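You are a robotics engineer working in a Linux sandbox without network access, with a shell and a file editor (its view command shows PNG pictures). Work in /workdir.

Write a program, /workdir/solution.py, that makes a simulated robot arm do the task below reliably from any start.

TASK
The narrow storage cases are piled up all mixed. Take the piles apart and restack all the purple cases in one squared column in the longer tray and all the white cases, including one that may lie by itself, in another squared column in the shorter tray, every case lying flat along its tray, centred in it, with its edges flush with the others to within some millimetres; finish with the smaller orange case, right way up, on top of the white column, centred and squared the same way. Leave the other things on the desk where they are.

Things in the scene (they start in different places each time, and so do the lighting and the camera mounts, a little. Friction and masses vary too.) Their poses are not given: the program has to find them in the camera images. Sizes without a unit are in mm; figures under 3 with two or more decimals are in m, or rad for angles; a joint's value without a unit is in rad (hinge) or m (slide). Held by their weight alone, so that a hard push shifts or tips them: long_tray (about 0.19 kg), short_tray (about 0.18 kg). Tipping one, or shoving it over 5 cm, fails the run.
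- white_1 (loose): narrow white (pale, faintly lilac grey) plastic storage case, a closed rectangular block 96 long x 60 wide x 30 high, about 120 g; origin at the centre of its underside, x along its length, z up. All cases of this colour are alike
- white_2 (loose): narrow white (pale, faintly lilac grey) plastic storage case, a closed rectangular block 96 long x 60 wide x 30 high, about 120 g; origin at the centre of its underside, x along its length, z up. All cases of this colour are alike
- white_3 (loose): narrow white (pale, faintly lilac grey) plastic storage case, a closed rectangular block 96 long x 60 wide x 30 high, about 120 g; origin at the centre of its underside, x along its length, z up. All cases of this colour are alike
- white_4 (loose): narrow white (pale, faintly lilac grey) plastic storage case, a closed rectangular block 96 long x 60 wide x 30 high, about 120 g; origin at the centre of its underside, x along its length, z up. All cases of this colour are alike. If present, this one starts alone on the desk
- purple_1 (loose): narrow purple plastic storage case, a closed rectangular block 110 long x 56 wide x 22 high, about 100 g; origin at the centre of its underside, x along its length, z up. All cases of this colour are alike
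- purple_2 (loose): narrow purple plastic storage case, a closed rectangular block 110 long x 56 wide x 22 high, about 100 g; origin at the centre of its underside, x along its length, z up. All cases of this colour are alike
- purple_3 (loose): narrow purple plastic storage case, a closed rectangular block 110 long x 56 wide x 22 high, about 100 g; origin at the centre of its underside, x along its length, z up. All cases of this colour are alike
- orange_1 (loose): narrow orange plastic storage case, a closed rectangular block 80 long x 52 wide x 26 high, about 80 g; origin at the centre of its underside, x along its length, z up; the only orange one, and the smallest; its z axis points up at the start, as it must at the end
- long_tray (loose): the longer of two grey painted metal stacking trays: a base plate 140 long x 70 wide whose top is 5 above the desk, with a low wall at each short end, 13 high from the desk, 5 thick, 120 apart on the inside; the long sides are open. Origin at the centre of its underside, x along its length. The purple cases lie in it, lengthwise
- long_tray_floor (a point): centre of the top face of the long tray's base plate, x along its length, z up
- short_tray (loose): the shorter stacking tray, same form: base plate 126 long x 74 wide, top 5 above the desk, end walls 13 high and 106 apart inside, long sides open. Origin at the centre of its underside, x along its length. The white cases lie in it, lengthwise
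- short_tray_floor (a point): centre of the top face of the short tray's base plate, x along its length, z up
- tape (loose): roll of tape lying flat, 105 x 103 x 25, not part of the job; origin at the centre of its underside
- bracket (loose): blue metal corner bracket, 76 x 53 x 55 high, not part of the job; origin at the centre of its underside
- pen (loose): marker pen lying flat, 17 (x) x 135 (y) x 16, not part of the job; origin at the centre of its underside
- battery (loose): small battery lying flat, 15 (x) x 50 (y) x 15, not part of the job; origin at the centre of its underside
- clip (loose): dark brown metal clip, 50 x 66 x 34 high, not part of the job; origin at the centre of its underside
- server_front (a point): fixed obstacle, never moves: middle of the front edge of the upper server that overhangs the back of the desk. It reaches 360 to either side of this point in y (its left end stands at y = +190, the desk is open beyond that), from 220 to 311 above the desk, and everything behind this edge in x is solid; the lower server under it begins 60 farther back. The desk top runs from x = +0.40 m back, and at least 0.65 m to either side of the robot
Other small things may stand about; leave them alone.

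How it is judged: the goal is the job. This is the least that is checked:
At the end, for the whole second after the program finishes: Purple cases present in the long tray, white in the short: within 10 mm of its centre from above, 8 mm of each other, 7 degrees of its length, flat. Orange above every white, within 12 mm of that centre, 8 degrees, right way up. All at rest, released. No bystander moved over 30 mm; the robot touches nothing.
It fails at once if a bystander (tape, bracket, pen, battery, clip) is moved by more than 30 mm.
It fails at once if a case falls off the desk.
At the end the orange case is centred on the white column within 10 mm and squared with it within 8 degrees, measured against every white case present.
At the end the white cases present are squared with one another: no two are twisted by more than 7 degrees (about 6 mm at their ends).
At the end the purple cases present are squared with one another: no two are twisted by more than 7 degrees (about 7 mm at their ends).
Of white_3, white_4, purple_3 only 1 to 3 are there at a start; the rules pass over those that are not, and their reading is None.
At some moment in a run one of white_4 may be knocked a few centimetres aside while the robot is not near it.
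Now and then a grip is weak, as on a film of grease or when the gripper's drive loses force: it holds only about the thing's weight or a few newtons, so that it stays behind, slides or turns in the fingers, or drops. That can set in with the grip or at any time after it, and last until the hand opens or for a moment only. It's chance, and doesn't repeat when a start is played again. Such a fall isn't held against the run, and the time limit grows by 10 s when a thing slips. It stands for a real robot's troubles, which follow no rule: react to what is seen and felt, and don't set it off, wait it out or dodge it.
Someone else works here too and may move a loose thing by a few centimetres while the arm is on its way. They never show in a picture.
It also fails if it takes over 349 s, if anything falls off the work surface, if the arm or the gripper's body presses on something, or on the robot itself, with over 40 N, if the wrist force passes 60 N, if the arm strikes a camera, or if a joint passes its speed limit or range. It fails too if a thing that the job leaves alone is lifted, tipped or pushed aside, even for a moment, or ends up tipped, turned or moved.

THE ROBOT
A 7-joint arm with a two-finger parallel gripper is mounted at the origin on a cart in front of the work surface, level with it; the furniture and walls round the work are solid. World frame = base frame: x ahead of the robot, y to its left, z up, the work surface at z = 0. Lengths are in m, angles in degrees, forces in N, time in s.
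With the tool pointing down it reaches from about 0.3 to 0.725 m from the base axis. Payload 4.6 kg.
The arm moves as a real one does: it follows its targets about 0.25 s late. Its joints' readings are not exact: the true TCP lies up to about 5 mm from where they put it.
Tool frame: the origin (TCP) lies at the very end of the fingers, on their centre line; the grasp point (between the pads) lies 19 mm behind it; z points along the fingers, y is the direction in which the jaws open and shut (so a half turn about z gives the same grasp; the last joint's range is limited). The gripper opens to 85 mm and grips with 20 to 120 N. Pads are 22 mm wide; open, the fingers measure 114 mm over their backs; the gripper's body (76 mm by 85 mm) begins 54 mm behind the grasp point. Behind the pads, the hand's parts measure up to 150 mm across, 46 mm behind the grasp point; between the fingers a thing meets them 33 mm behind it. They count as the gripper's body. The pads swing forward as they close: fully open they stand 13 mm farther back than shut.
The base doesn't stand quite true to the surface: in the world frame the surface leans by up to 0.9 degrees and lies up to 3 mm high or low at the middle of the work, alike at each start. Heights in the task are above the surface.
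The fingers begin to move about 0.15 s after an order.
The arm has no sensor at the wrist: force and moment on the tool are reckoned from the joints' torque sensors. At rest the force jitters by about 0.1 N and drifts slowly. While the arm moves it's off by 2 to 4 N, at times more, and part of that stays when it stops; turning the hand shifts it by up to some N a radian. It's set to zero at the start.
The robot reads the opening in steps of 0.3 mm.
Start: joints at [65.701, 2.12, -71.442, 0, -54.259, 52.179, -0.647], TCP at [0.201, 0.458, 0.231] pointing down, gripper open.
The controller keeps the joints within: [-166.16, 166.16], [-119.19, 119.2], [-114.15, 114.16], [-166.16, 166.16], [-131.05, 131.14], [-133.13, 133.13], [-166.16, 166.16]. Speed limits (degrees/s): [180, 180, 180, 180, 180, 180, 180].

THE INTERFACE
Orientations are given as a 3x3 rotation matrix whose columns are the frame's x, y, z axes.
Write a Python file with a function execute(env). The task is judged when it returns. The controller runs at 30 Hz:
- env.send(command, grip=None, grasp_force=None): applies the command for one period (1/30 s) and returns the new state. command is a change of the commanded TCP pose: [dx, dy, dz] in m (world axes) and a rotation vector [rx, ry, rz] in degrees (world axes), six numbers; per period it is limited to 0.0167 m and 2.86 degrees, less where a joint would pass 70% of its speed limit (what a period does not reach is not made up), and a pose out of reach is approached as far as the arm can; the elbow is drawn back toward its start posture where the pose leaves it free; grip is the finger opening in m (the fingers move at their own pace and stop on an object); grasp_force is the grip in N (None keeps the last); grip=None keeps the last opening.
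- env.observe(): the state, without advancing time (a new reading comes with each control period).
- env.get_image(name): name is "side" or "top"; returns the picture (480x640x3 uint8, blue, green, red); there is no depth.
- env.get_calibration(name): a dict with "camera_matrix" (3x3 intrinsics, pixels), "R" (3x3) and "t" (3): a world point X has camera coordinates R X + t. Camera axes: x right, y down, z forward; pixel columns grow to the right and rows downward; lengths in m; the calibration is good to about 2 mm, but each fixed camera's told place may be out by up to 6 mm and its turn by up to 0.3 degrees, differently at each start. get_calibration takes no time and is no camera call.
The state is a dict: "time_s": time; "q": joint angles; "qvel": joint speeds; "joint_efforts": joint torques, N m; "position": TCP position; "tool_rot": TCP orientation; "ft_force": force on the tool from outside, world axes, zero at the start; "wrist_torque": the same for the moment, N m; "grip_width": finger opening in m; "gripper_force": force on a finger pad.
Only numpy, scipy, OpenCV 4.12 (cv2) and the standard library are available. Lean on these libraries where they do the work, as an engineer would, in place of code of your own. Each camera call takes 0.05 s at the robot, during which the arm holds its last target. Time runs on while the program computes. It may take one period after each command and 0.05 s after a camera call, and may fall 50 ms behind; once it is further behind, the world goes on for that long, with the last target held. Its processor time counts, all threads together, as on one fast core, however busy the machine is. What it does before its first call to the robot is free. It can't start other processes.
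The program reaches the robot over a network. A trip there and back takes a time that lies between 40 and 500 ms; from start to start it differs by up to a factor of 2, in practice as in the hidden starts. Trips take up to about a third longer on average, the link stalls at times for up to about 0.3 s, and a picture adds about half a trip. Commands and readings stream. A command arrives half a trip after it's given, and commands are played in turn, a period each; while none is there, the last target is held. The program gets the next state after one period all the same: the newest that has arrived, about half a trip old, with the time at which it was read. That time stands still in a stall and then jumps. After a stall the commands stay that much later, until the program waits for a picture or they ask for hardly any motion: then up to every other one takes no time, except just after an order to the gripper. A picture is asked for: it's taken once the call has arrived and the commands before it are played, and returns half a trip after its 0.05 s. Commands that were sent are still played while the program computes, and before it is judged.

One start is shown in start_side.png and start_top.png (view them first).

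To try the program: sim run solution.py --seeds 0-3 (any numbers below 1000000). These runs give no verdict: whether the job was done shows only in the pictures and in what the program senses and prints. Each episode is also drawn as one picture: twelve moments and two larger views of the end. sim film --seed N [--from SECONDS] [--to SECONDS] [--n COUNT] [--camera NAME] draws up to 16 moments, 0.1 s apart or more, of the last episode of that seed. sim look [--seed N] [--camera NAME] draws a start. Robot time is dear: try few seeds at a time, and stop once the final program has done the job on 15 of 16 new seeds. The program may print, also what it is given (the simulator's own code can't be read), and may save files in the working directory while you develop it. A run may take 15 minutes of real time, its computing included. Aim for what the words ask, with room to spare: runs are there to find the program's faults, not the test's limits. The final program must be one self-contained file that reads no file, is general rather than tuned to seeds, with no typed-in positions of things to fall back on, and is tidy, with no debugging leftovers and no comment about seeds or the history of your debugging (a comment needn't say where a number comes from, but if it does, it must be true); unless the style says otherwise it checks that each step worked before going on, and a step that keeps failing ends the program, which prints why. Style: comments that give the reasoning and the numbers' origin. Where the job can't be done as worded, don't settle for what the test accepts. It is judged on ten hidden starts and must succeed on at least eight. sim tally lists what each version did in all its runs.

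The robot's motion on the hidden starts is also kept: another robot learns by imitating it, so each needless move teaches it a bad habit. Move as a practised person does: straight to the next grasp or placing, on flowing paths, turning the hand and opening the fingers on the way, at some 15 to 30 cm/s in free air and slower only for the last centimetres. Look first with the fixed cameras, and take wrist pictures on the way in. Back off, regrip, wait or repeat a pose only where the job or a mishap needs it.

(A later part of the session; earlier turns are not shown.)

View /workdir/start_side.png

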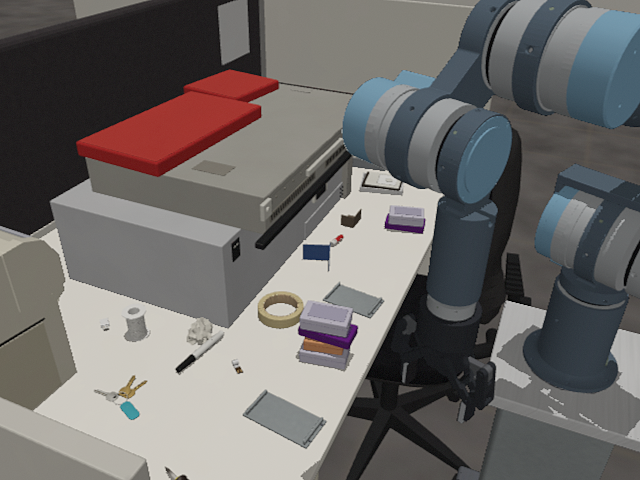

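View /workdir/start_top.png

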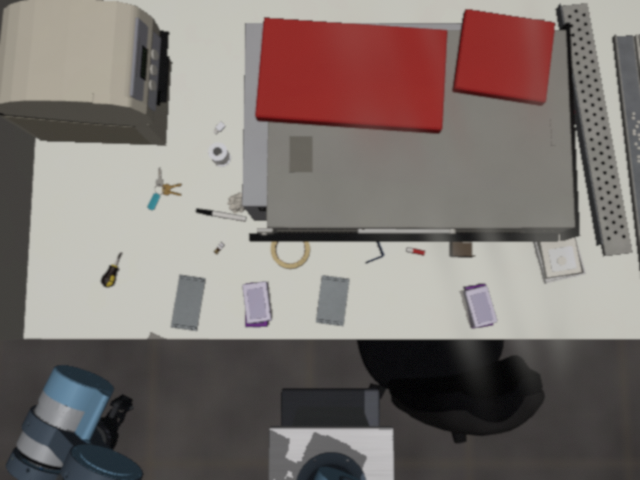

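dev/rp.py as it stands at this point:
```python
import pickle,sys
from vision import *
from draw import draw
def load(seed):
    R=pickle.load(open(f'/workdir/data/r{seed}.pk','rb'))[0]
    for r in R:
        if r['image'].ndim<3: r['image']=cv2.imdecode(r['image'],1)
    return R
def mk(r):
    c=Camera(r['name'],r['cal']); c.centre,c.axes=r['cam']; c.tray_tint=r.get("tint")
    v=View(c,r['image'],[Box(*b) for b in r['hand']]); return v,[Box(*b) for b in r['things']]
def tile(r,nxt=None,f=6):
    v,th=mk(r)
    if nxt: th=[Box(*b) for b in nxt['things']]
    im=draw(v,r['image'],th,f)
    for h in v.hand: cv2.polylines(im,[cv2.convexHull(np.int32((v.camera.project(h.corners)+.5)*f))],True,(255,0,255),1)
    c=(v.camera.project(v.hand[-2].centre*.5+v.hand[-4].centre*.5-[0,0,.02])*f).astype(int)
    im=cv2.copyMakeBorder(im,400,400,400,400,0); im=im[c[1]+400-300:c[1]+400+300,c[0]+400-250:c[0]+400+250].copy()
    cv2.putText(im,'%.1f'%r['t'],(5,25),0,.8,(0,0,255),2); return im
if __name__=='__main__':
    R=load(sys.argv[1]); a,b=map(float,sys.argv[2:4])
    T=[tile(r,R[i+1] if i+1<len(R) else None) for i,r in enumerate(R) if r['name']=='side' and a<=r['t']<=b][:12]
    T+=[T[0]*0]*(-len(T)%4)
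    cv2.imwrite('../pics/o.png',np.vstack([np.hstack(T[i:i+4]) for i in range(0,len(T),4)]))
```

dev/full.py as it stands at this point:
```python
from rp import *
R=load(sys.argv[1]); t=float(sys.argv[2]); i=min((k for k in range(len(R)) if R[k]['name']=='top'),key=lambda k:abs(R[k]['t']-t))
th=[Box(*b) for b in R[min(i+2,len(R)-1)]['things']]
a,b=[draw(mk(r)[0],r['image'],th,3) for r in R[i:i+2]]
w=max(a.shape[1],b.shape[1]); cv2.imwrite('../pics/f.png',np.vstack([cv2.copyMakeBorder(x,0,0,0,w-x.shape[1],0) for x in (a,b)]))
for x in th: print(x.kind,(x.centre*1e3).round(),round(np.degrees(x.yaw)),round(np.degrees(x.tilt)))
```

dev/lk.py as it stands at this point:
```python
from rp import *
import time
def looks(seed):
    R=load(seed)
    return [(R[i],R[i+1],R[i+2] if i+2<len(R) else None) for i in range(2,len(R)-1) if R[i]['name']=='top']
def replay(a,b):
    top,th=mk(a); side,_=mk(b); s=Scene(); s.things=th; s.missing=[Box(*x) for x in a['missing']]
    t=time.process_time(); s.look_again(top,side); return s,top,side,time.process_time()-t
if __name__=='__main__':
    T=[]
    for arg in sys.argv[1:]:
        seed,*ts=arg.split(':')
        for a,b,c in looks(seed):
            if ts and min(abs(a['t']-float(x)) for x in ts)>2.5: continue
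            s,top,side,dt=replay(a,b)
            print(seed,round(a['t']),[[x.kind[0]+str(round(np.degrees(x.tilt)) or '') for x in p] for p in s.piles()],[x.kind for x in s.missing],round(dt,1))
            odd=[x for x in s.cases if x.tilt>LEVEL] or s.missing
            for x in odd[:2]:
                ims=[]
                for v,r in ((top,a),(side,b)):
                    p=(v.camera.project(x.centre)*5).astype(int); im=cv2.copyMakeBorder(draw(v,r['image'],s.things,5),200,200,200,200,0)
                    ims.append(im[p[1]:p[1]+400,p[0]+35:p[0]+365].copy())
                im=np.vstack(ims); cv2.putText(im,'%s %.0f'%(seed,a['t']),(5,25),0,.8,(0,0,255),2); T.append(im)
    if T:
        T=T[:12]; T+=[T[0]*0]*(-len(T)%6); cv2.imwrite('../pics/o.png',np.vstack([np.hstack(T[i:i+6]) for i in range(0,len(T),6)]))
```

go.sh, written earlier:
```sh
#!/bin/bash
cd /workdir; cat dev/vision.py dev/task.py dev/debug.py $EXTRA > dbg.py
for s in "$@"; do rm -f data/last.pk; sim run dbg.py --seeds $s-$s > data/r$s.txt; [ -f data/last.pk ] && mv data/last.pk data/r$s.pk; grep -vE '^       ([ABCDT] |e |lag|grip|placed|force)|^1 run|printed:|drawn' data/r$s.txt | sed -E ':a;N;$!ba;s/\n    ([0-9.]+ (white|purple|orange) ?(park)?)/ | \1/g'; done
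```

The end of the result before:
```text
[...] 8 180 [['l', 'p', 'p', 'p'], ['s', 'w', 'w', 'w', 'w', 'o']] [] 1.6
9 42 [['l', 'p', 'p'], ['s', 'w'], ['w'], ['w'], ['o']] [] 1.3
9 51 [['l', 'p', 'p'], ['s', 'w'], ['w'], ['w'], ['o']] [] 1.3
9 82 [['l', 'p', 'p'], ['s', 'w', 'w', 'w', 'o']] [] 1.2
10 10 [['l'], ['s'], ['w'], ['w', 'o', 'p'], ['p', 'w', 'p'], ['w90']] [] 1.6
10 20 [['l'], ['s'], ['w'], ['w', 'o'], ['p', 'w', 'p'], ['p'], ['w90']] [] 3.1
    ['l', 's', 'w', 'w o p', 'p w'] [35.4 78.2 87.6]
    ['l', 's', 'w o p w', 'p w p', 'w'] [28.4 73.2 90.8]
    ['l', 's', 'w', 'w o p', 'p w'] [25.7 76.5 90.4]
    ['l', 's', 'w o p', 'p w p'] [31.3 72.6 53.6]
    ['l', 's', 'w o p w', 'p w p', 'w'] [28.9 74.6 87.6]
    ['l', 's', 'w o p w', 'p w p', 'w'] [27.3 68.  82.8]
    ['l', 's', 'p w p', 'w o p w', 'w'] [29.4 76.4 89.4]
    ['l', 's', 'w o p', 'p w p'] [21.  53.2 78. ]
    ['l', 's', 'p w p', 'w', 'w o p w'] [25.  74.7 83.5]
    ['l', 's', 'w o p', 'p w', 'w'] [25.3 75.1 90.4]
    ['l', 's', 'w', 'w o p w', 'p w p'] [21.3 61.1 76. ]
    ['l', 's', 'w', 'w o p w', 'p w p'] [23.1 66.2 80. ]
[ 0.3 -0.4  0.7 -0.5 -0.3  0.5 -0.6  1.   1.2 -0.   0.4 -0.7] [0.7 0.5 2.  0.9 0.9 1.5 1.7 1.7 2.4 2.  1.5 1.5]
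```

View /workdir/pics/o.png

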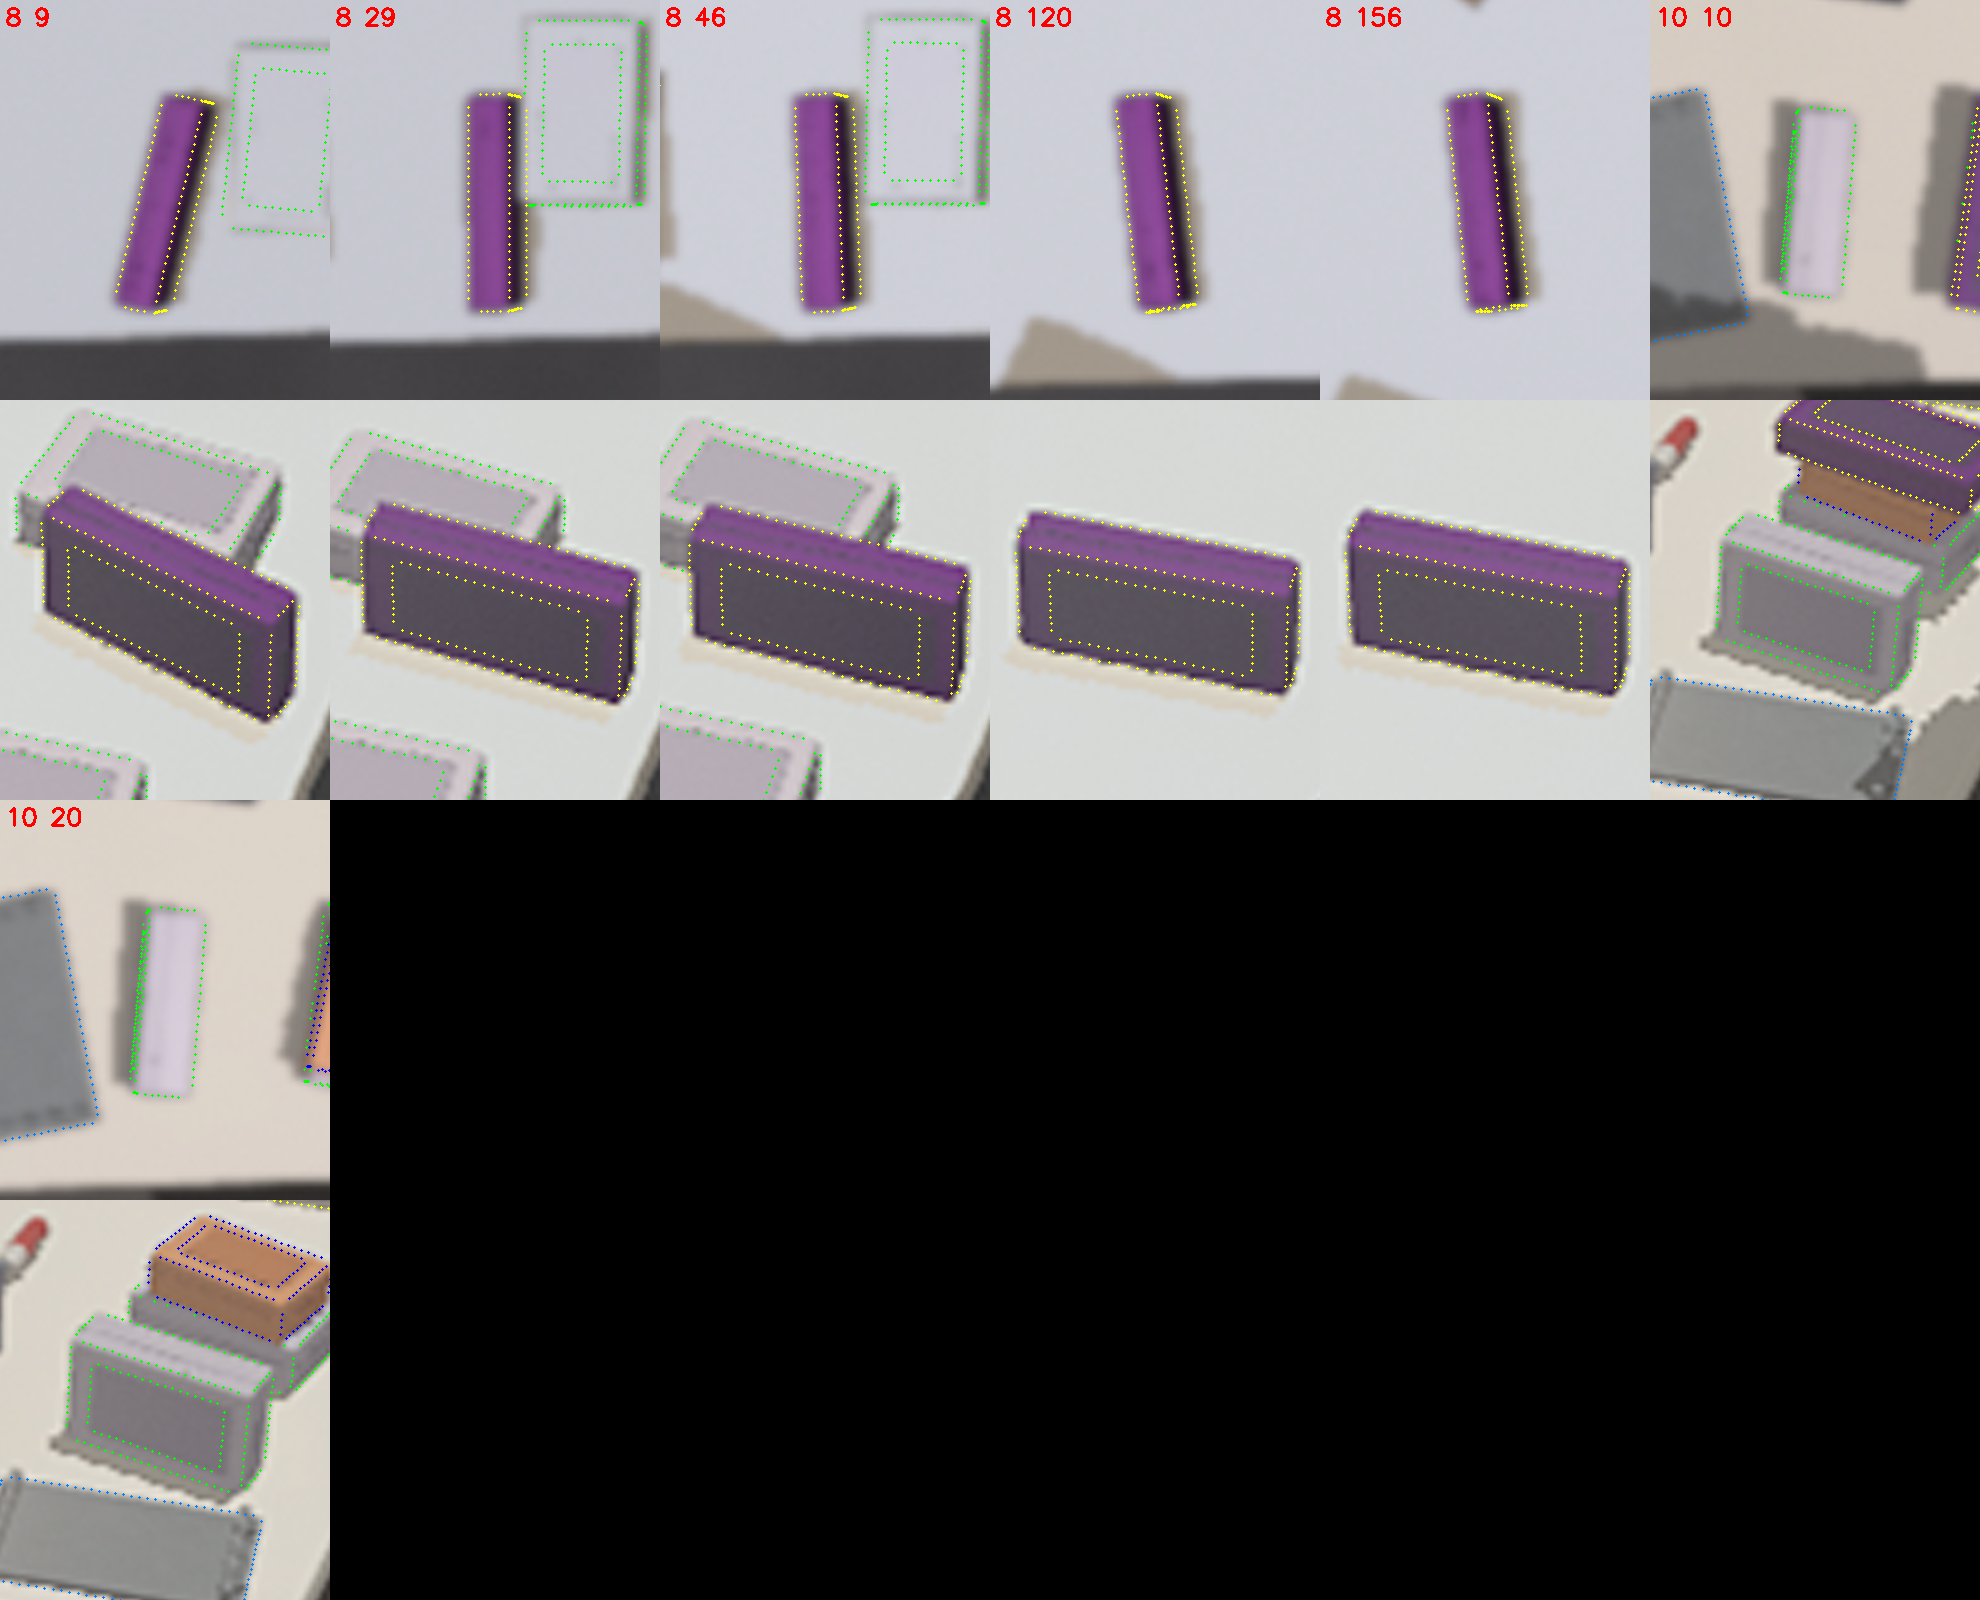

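```bash
cd /workdir/dev; EXTRA=dev/drop.py ./go.sh 10 11 12 13
```

```text
seed 10: ran (81.22 s, 11.79 s of it while the program computed)
  peaks (forces smoothed over 0.04 s; joint_speed as a share of its limit): {'wrist_N': 20.83, 'joint_speed': 0.26}; upsets: ['white_4 knocked at 61.2 s']
    [['l', 0.38], ['s', 0.01], ['w', 0.19], ['w', 'o', 'p', 'w', -0.18], ['p', 'w', 'p', -0.37]] | 0.5 white  | 10.2 purple 
    14.1 s: the grip feels weak; gripping again
    INJECT 16.8 [0.474 0.149 0.079]
    17.4 s: the case slipped out of the fingers; looking again
    looked [['l'], ['s', 'w'], ['w', 'o'], ['p', 'w', 'p'], ['w'], ['p']] missing [] | 20.5 purple  | 31.9 white 
    35.7 s: the grip feels weak; gripping again
    INJECT 37.9 [0.467 0.037 0.074]
    38.7 s: the case slipped out of the fingers; looking again
    looked [['l', 'p'], ['s', 'w'], ['w', 'o'], ['p', 'w', 'p'], ['w']] missing [] | 41.3 purple 
    moved ['purple', 'white', 'purple'] 378 331 | 52.0 white 
    moved ['short tray', 'white'] 336 310 | 59.4 white 
    moved ['white'] 82 -17
    moved ['white'] 75 19 | 68.1 white park
    moved ['white', 'white'] 82 34
    71.8 s: the jaws shut to 50 mm on the white case; looking again
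    moved ['white'] 239 39
    moved ['white'] 293 150
    looked [['l', 'p', 'p'], ['s', 'w'], ['w', 'o'], ['p'], ['w', 'w']] missing ['white']
    moved ['white'] 392 180
    looked [['l', 'p', 'p'], ['s', 'w'], ['w', 'o'], ['p'], ['w']] missing ['white']
    Stopped: a white case is nowhere to be seen.
seed 11: ran (240.99 s, 29.52 s of it while the program computed)
  peaks (forces smoothed over 0.04 s; joint_speed as a share of its limit): {'wrist_N': 18.81, 'joint_speed': 0.39}; upsets: ['white_4 knocked at 29.3 s']
    [['l', -0.0], ['s', -0.38], ['w', 0.38], ['w', 'o', 'p', 'w', 0.19], ['p', 'w', 'p', -0.2]] | 0.5 white 
    INJECT 7.1 [0.461 0.04  0.111]
    7.7 s: the case slipped out of the fingers; looking again
    looked [['l', 'w4'], ['s'], ['w'], ['w', 'o', 'p'], ['p', 'w', 'p']] missing [] | 10.2 white 
    INJECT 16.7 [ 0.462 -0.08   0.106]
    17.3 s: the case slipped out of the fingers; looking again
    looked [['l'], ['s'], ['w'], ['w', 'o', 'p'], ['w'], ['p', 'w', 'p']] missing [] | 19.7 purple 
    INJECT 27.6 [ 0.469 -0.12   0.084]
    28.2 s: the case slipped out of the fingers; looking again
    looked [['l'], ['s'], ['w', 'o', 'p'], ['w', 'p'], ['p', 'w'], ['w']] missing [] | 30.6 purple 
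    37.9 s: the grip feels weak; gripping again | 42.5 white  | 52.6 orange park | 60.9 white 
    69.0 s: the jaws cannot get at the white case; shifting it
       shove [ 0.466 -0.207  0.052] [ 0.465 -0.232  0.052] True | 78.0 white  | 85.5 purple  | 92.5 white  | 99.9 purple  | 107.1 orange 
    looked [['l', 'p', 'p', 'p'], ['s', 'w', 'w', 'w', 'w', 'o']] missing [] | 119.9 orange park
    moved ['short tray', 'white', 'white', 'white', 'white', 'orange'] 542 514 | 131.7 white park | 140.0 white  | 147.8 white  | 157.7 orange 
    looked [['l', 'p', 'p', 'p'], ['s', 'w', 'w', 'w', 'w', 'o']] missing [] | 167.9 orange park | 180.5 white park
    moved ['white'] 153 126 | 189.0 white park | 199.1 white  | 207.2 white  | 217.0 white  | 227.7 orange 
    looked [['l', 'p', 'p', 'p'], ['s', 'w', 'w', 'w', 'w', 'o']] missing []
    Done: both columns stand squared in their trays.
seed 12: ran (149.01 s, 14.31 s of it while the program computed)
  peaks (forces smoothed over 0.04 s; joint_speed as a share of its limit): {'wrist_N': 18.91, 'joint_speed': 0.37}; upsets: ['white_4 knocked at 11.3 s']
    [['l', -0.0], ['s', 0.39], ['p', 'w', 'p', -0.17], ['w', 0.19], ['w', 'o', 'p', 'w', -0.38]] | 0.6 purple  | 10.5 white 
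    moved ['white'] 359 101 | 19.2 purple 
    moved ['purple'] 211 149 | 27.9 white  | 38.5 purple 
    INJECT 45.3 [ 0.481 -0.28   0.088]
    45.9 s: the case slipped out of the fingers; looking again
    looked [['l', 'p', 'p'], ['s', 'w', 'w'], ['w'], ['w', 'o'], ['p']] missing [] | 48.8 purple  | 58.0 orange park
    INJECT 63.1 [ 0.478 -0.307  0.072]
    64.2 s: the case slipped out of the fingers; looking again
    looked [['l', 'p', 'p', 'p'], ['s', 'w', 'w'], ['w'], ['w'], ['o']] missing [] | 67.3 white 
    INJECT 76.0 [0.479 0.348 0.103]
    77.1 s: the case slipped out of the fingers; looking again
    looked [['l', 'p', 'p', 'p'], ['s', 'w', 'w'], ['w'], ['o'], ['w']] missing [] | 79.8 white park
    91.0 s: the jaws cannot get at the white case; shifting it
       shove [0.501 0.295 0.03 ] [0.555 0.309 0.03 ] True
    looked [['l', 'p', 'p', 'p'], ['s', 'w'], ['w'], ['o'], ['w'], ['w']] missing [] | 104.1 white  | 113.4 white  | 123.6 white  | 131.5 orange 
    looked [['l', 'p', 'p', 'p'], ['s', 'w', 'w', 'w', 'w', 'o']] missing []
    Done: both columns stand squared in their trays.
seed 13: ran (91.42 s, 8.43 s of it while the program computed)
  peaks (forces smoothed over 0.04 s; joint_speed as a share of its limit): {'wrist_N': 19.55, 'joint_speed': 0.29}; upsets: ['short_tray was moved 32 mm at 7.4 s']
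    [['l', 0.18], ['s', -0.2], ['w', 'o', 'p', 'w', 0.38], ['p', 'w', 'p', -0.01]] | 0.4 white 
    INJECT 6.4 [0.475 0.191 0.111]
    7.0 s: the case slipped out of the fingers; looking again
    moved ['short tray'] 501 26
    looked [['l', 'w'], ['s'], ['w', 'o', 'p'], ['p', 'w', 'p']] missing [] | 9.6 white  | 19.5 purple 
    INJECT 23.7 [0.476 0.053 0.084]
    24.5 s: the case slipped out of the fingers; looking again
    looked [['l'], ['s', 'w'], ['w', 'o', 'p'], ['p', 'w'], ['p']] missing [] | 27.7 purple 
    moved ['purple'] 223 181 | 36.5 purple 
    INJECT 40.0 [0.457 0.185 0.034]
    40.7 s: the case slipped out of the fingers; looking again | 41.7 purple  | 48.2 white  | 55.2 purple  | 62.1 orange park | 69.8 white  | 78.8 orange 
    looked [['l', 'p', 'p', 'p'], ['s', 'w', 'w', 'w', 'o']] missing []
    Done: both columns stand squared in their trays.
```

```bash
cd /workdir/dev; cat > st.py <<'E'
from rp import *
R=load(sys.argv[1])
for t in map(float,sys.argv[2:]):
    r=min(R,key=lambda r:abs(r['t']-t)); print(round(r['t'],1),r['name'])
    s=Scene(); s.things=[Box(*b) for b in r['things']]
    for p in s.piles(): print('   ',*['%s(%.0f,%.0f,%.0f|%.1f)'%(b.kind[0],*b.centre*1e3,np.degrees(b.yaw)) for b in p])
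E
python3 st.py 11 117 122 165 170 ; grep -E "placed|white|orange" ../data/r11.txt | sed -n 14,50p; python3 st.py 12 82; python3 st.py 10 40 43 58 62 66 69; python3 rp.py 10 52 72; python3 full.py 10 74
```

View /workdir/pics/o.png

View /workdir/pics/f.png

```text
117.1 side
    l(475,-1,2|6.8) p(475,-1,16|6.8) p(475,-1,38|6.8) p(475,-1,60|6.8)
    s(469,-382,2|1.0) w(469,-382,20|1.0) w(469,-382,50|1.0) w(469,-382,80|1.0) w(469,-382,110|1.0)
119.9 side
    l(475,-1,2|6.8) p(475,-1,16|6.8) p(475,-1,38|6.8) p(475,-1,60|6.8)
    s(469,-382,2|1.0) w(469,-382,20|1.0) w(469,-382,50|1.0) w(469,-382,80|1.0) w(469,-382,110|1.0) o(469,-382,138|1.0)
165.2 side
    l(475,-1,2|6.8) p(475,-1,16|6.8) p(475,-1,38|6.8) p(475,-1,60|6.8)
    s(470,-383,2|1.9) w(469,-382,20|1.2) w(469,-382,50|1.4) w(469,-382,80|1.9) w(469,-382,110|1.9)
167.9 side
    l(475,-1,2|6.8) p(475,-1,16|6.8) p(475,-1,38|6.8) p(475,-1,60|6.8)
    s(470,-383,2|1.9) w(469,-382,20|1.2) w(469,-382,50|1.4) w(469,-382,80|1.9) w(469,-382,110|1.9) o(469,-382,138|1.9)
       placed off [ 0.6  0.8 -0. ] 0.5 [-1.7  0.5  2.4]
    92.5 white 
       placed off [-0.5  0.6 -0. ] -0.2 [-2.2 -0.1  2.8]
       placed off [-0.4  0.5 -0. ] 0.5 [-1.8  0.9  2.1]
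    107.1 orange 
       placed off [-0.2  0.3 -0. ] 0.2 [-1.   0.3  3.2]
    119.9 orange park
    moved ['short tray', 'white', 'white', 'white', 'white', 'orange'] 542 514
       placed off [ 0.7 -0.   0. ] -0.5 [-1.1  0.3  1.4]
    131.7 white park
       placed off [ 0.7  0.2 -0. ] 0.4 [-1.9  1.1  2.7]
    140.0 white 
       placed off [ 0.2  0.5 -0. ] 0.3 [-2.   1.1  1.8]
    147.8 white 
       placed off [-1.1  0.4 -0. ] 0.3 [-2.4  0.1  2. ]
    157.7 orange 
       placed off [-0.2 -0.2  0. ] 0.5 [-0.7  1.2  2.6]
    167.9 orange park
       placed off [ 0.6 -0.1  0. ] -0.6 [-2.3  0.7  2.1]
    180.5 white park
    moved ['white'] 153 126
       placed off [ 0.8  0.4 -0. ] 0.1 [-1.8  1.5  2.2]
    189.0 white park
       placed off [ 1.2  0.6 -0. ] 0.3 [-0.8  0.1  3.4]
    199.1 white 
       placed off [ 0.3  0.7 -0. ] -1.4 [-1.   0.8  1.8]
    207.2 white 
       placed off [-0.5  0.3 -0. ] 0.2 [-1.9  0.8  2.6]
    217.0 white 
       placed off [-0.7  0.2 -0. ] 0.2 [-1.9  1.5  2. ]
    227.7 orange 
       placed off [ 0.  -0.1  0. ] 0.1 [-3.7  2.   2.4]
79.8 side
    l(474,-1,3|-7.1) p(474,-1,16|-7.1) p(474,-1,38|-7.1) p(474,-1,60|-7.1)
    s(479,386,2|-8.8) w(479,386,20|-8.8) w(479,386,50|-8.8)
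    w(480,219,15|5.7)
    o(475,-298,13|-9.6)
39.6 side
    l(480,380,2|9.9) p(480,380,16|9.9)
    s(467,9,2|9.3) w(467,9,20|9.3)
    w(471,-184,15|-9.4) o(470,-179,43|-12.9)
    p(458,-365,11|9.4) w(463,-372,37|8.0) p(457,-376,63|10.2)
41.3 side
    l(480,380,2|9.9) p(480,380,16|9.9)
    s(467,9,2|9.3) w(467,9,20|9.3)
    w(471,-184,15|-9.4) o(470,-179,43|-12.9)
    p(458,-365,11|9.4) w(463,-372,37|8.0) p(457,-376,63|10.2)
57.7 side
    l(480,380,2|9.9) p(480,380,16|9.9) p(480,380,38|9.9)
    s(467,9,2|9.3) w(467,9,20|9.3)
    w(471,-184,15|-9.4) o(470,-179,43|-12.9)
    p(460,-374,11|9.1) w(462,-377,37|5.2)
61.9 side
    l(480,380,2|9.9) p(480,380,16|9.9) p(480,380,38|9.9)
    s(468,6,2|9.2) w(469,4,20|9.5) w(468,5,50|9.2)
    w(471,-184,15|-9.4) o(470,-179,43|-12.9)
    p(460,-374,11|9.1) w(462,-377,37|5.2)
66.4 side
    l(480,380,2|9.9) p(480,380,16|9.9) p(480,380,38|9.9)
    s(468,6,2|9.2) w(469,4,20|9.5) w(455,45,50|8.9)
    w(471,-184,15|-9.4) o(470,-179,43|-12.9)
    p(460,-374,11|9.1)
69.5 side
    l(480,380,2|9.9) p(480,380,16|9.9) p(480,380,38|9.9)
    s(468,6,2|9.2) w(469,4,20|9.5) w(455,45,50|8.9)
    w(471,-184,15|-9.4) o(470,-179,43|-12.9)
    p(460,-374,11|9.1)
long tray [480. 380.   2.] 10 0
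short tray [468.   6.   2.] 9 0
orange [ 470. -179.   43.] -13 0
white [ 471. -184.   15.] -9 0
purple [ 460. -374.   11.] 9 0
purple [480. 380.  16.] 10 0
purple [480. 380.  38.] 10 0
white [460.  45.  50.] 7 0
white [504.  90.  20.] 24 0
```

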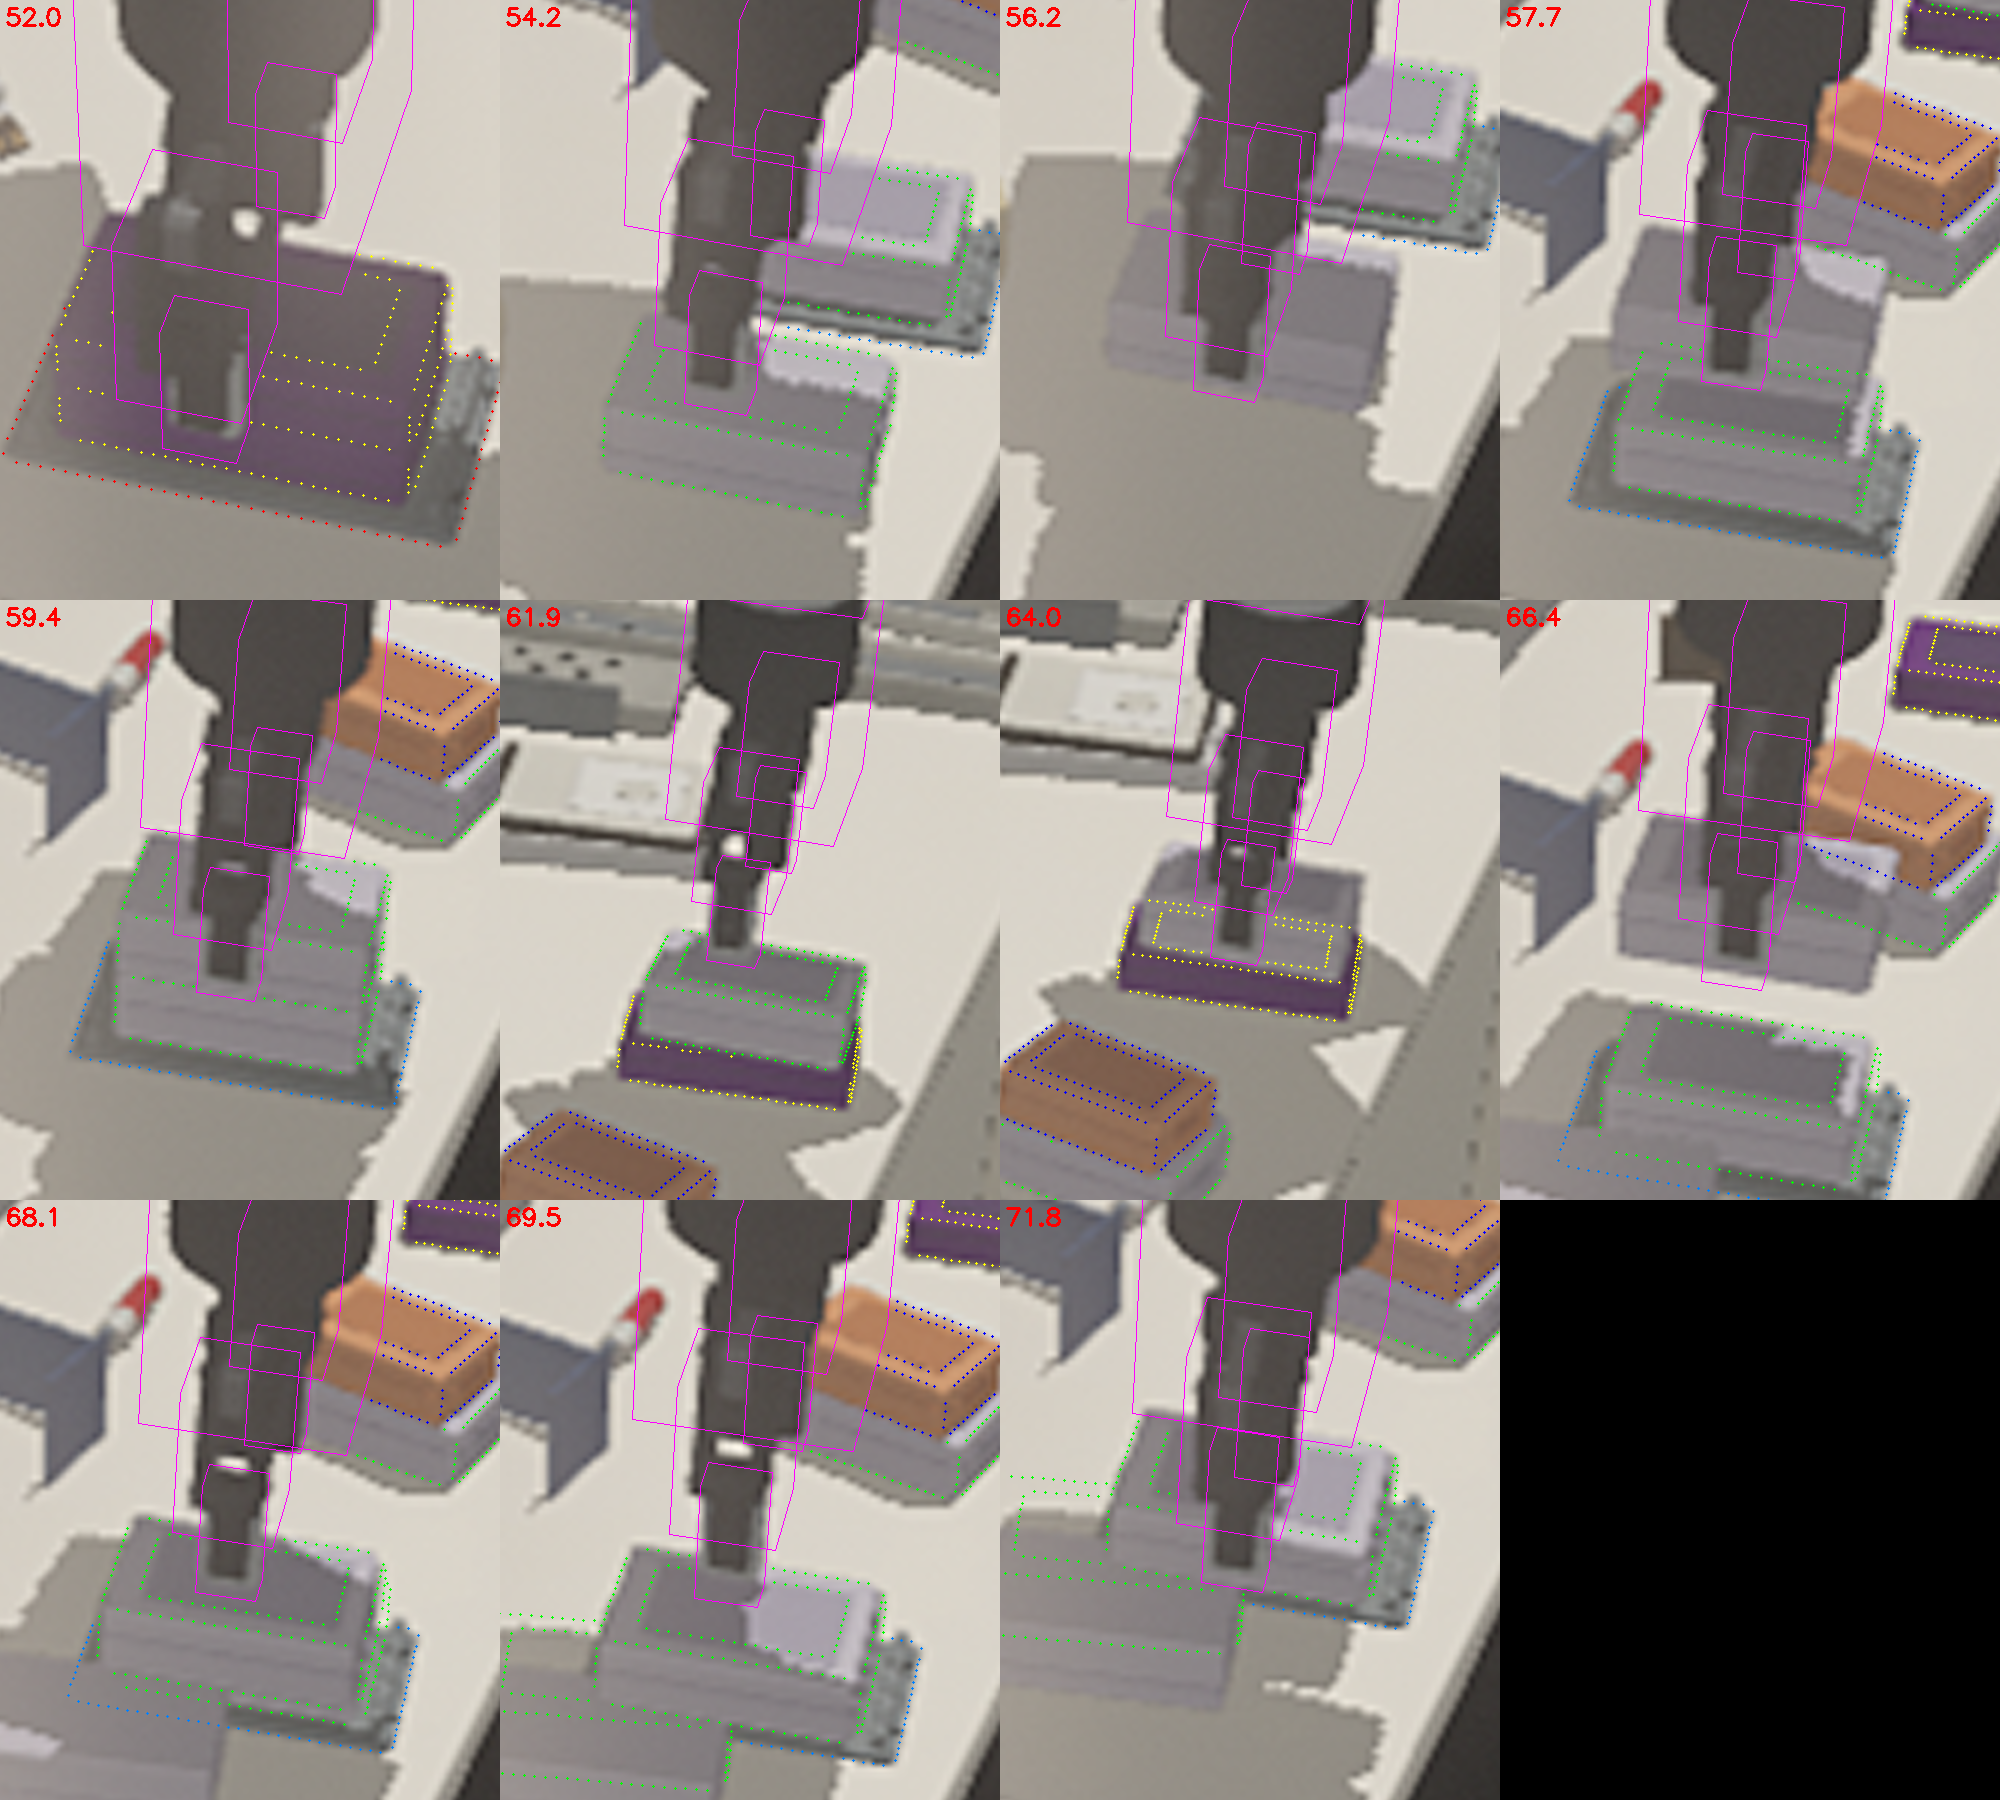

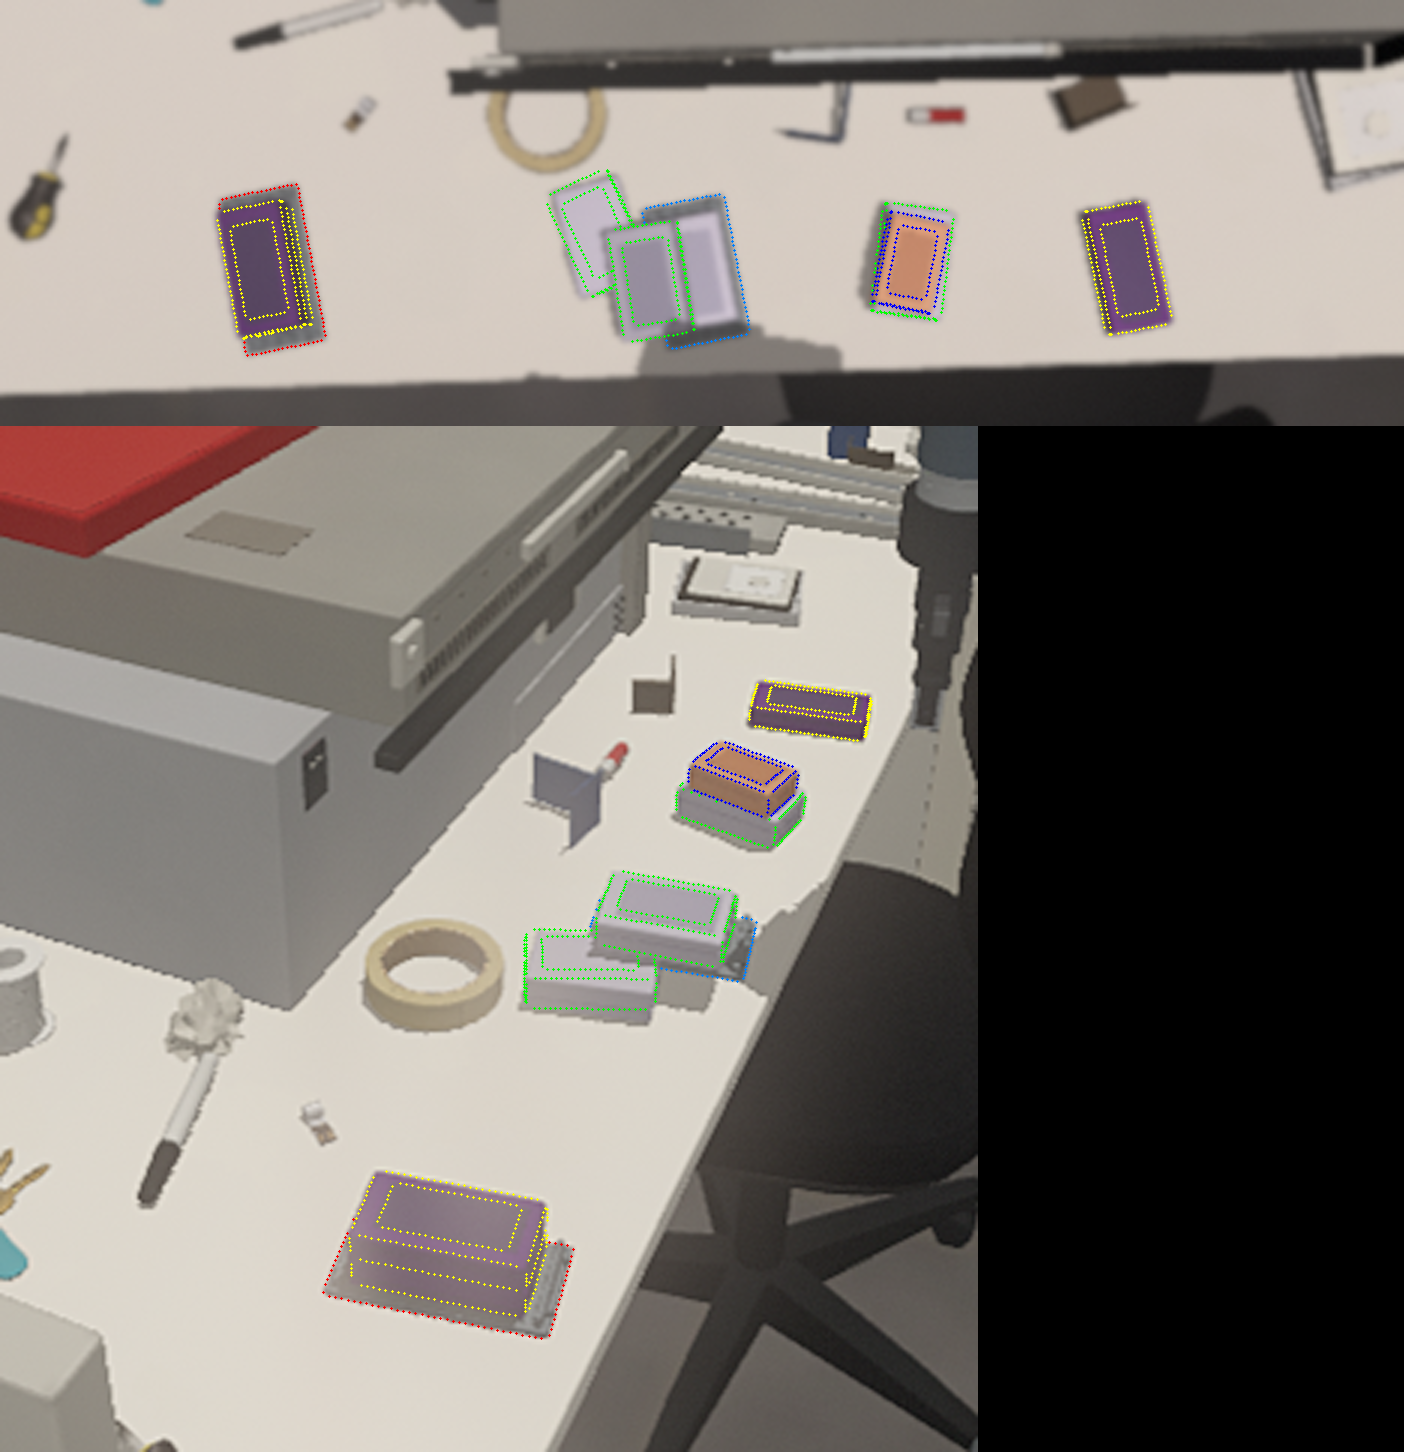

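```bash
cd /workdir/dev; cat > t5.py <<'E'
from lk import *
for seed in sys.argv[1:]:
    for a,b,c in looks(seed):
        side,th=mk(b); top,_=mk(a); s=Scene(); s.things=th
        print(seed,round(a['t']),' | '.join(' '.join('%s %.2f/%.2f/%.2f'%(x.kind[0],*side.agreement(x,th)) for x in p[1:]) for p in s.piles() if p[0].kind not in CASES))
E
python3 t5.py 11 12 13 5 6 7 4; python3 full.py 11 122
```

View /workdir/pics/f.png

```text
11 10  | 
11 19  | 
11 30  | 
11 120 p 0.34/0.83/0.98 p 0.00/0.00/0.00 p 1.00/0.93/0.97 | w 0.48/0.85/0.81 w 0.00/0.00/0.00 w 0.00/0.00/0.00 w 0.56/0.96/0.53 o 1.00/0.80/0.97
11 168 p 0.34/0.83/0.98 p 0.00/0.00/0.00 p 1.00/0.93/0.97 | w 0.47/0.87/0.82 w 0.00/0.00/0.00 w 0.00/0.00/0.00 w 0.57/0.96/0.29 o 1.00/0.80/0.97
11 238 p 0.34/0.83/0.98 p 0.00/0.00/0.00 p 1.00/0.93/0.97 | w 0.47/0.87/0.81 w 0.48/0.97/0.89 w 0.00/0.00/0.00 w 0.57/0.95/0.56 o 1.00/0.80/0.98
12 48 p 0.34/0.86/0.95 p 1.00/0.94/0.97 | w 0.32/0.88/0.69 w 1.00/0.91/0.95
12 67 p 0.34/0.86/0.95 p 0.00/0.00/0.00 p 1.00/0.95/0.98 | w 0.32/0.88/0.68 w 1.00/0.91/0.95
12 80 p 0.34/0.86/0.94 p 0.00/0.00/0.00 p 1.00/0.95/0.98 | w 0.32/0.89/0.61 w 1.00/0.93/0.30
12 104 p 0.34/0.86/0.95 p 0.00/0.00/0.00 p 1.00/0.96/0.96 | w 1.00/0.89/0.82
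12 145 p 0.34/0.86/0.95 p 0.00/0.00/0.00 p 1.00/0.95/0.98 | w 0.34/0.83/0.75 w 0.33/0.94/0.87 w 0.34/0.95/0.89 w 0.45/0.95/0.75 o 1.00/0.87/0.96
13 9  | 
13 27  | w 1.00/0.84/0.87
13 88 p 0.29/0.80/0.98 p 0.00/0.00/0.00 p 1.00/0.95/0.98 | w 0.46/0.85/0.83 w 0.46/0.94/0.97 w 0.55/0.92/0.85 o 1.00/0.82/0.97
5 86 p 0.31/0.82/0.97 p 0.00/0.00/0.00 p 1.00/0.95/0.97 | w 0.39/0.96/0.67 w 0.00/0.00/0.00 w 0.00/0.00/0.00 w 0.53/0.92/0.69 o 1.00/0.84/0.96
6 80 p 0.33/0.81/0.98 p 0.00/0.00/0.00 p 1.00/0.95/0.98 | w 0.33/0.86/0.73 w 0.34/0.95/0.83 w 0.35/0.95/0.86 w 0.46/0.95/0.84 o 1.00/0.87/0.97
7 61 p 0.38/0.69/0.93 p 0.00/0.00/0.00 p 1.00/0.92/0.96 | w 0.38/0.77/0.78 w 0.49/0.93/0.88 o 1.00/0.87/0.97
long tray [475.  -1.   2.] 7 0
short tray [ 469. -382.    2.] 1 0
purple [475.  -1.  16.] 7 0
purple [475.  -1.  38.] 7 0
purple [475.  -1.  60.] 7 0
orange [ 468. -381.  138.] 1 0
white [ 467. -371.  110.] 2 0
white [ 466. -373.   80.] 3 0
white [ 468. -378.   50.] 2 0
white [ 468. -374.   20.] 1 0
```

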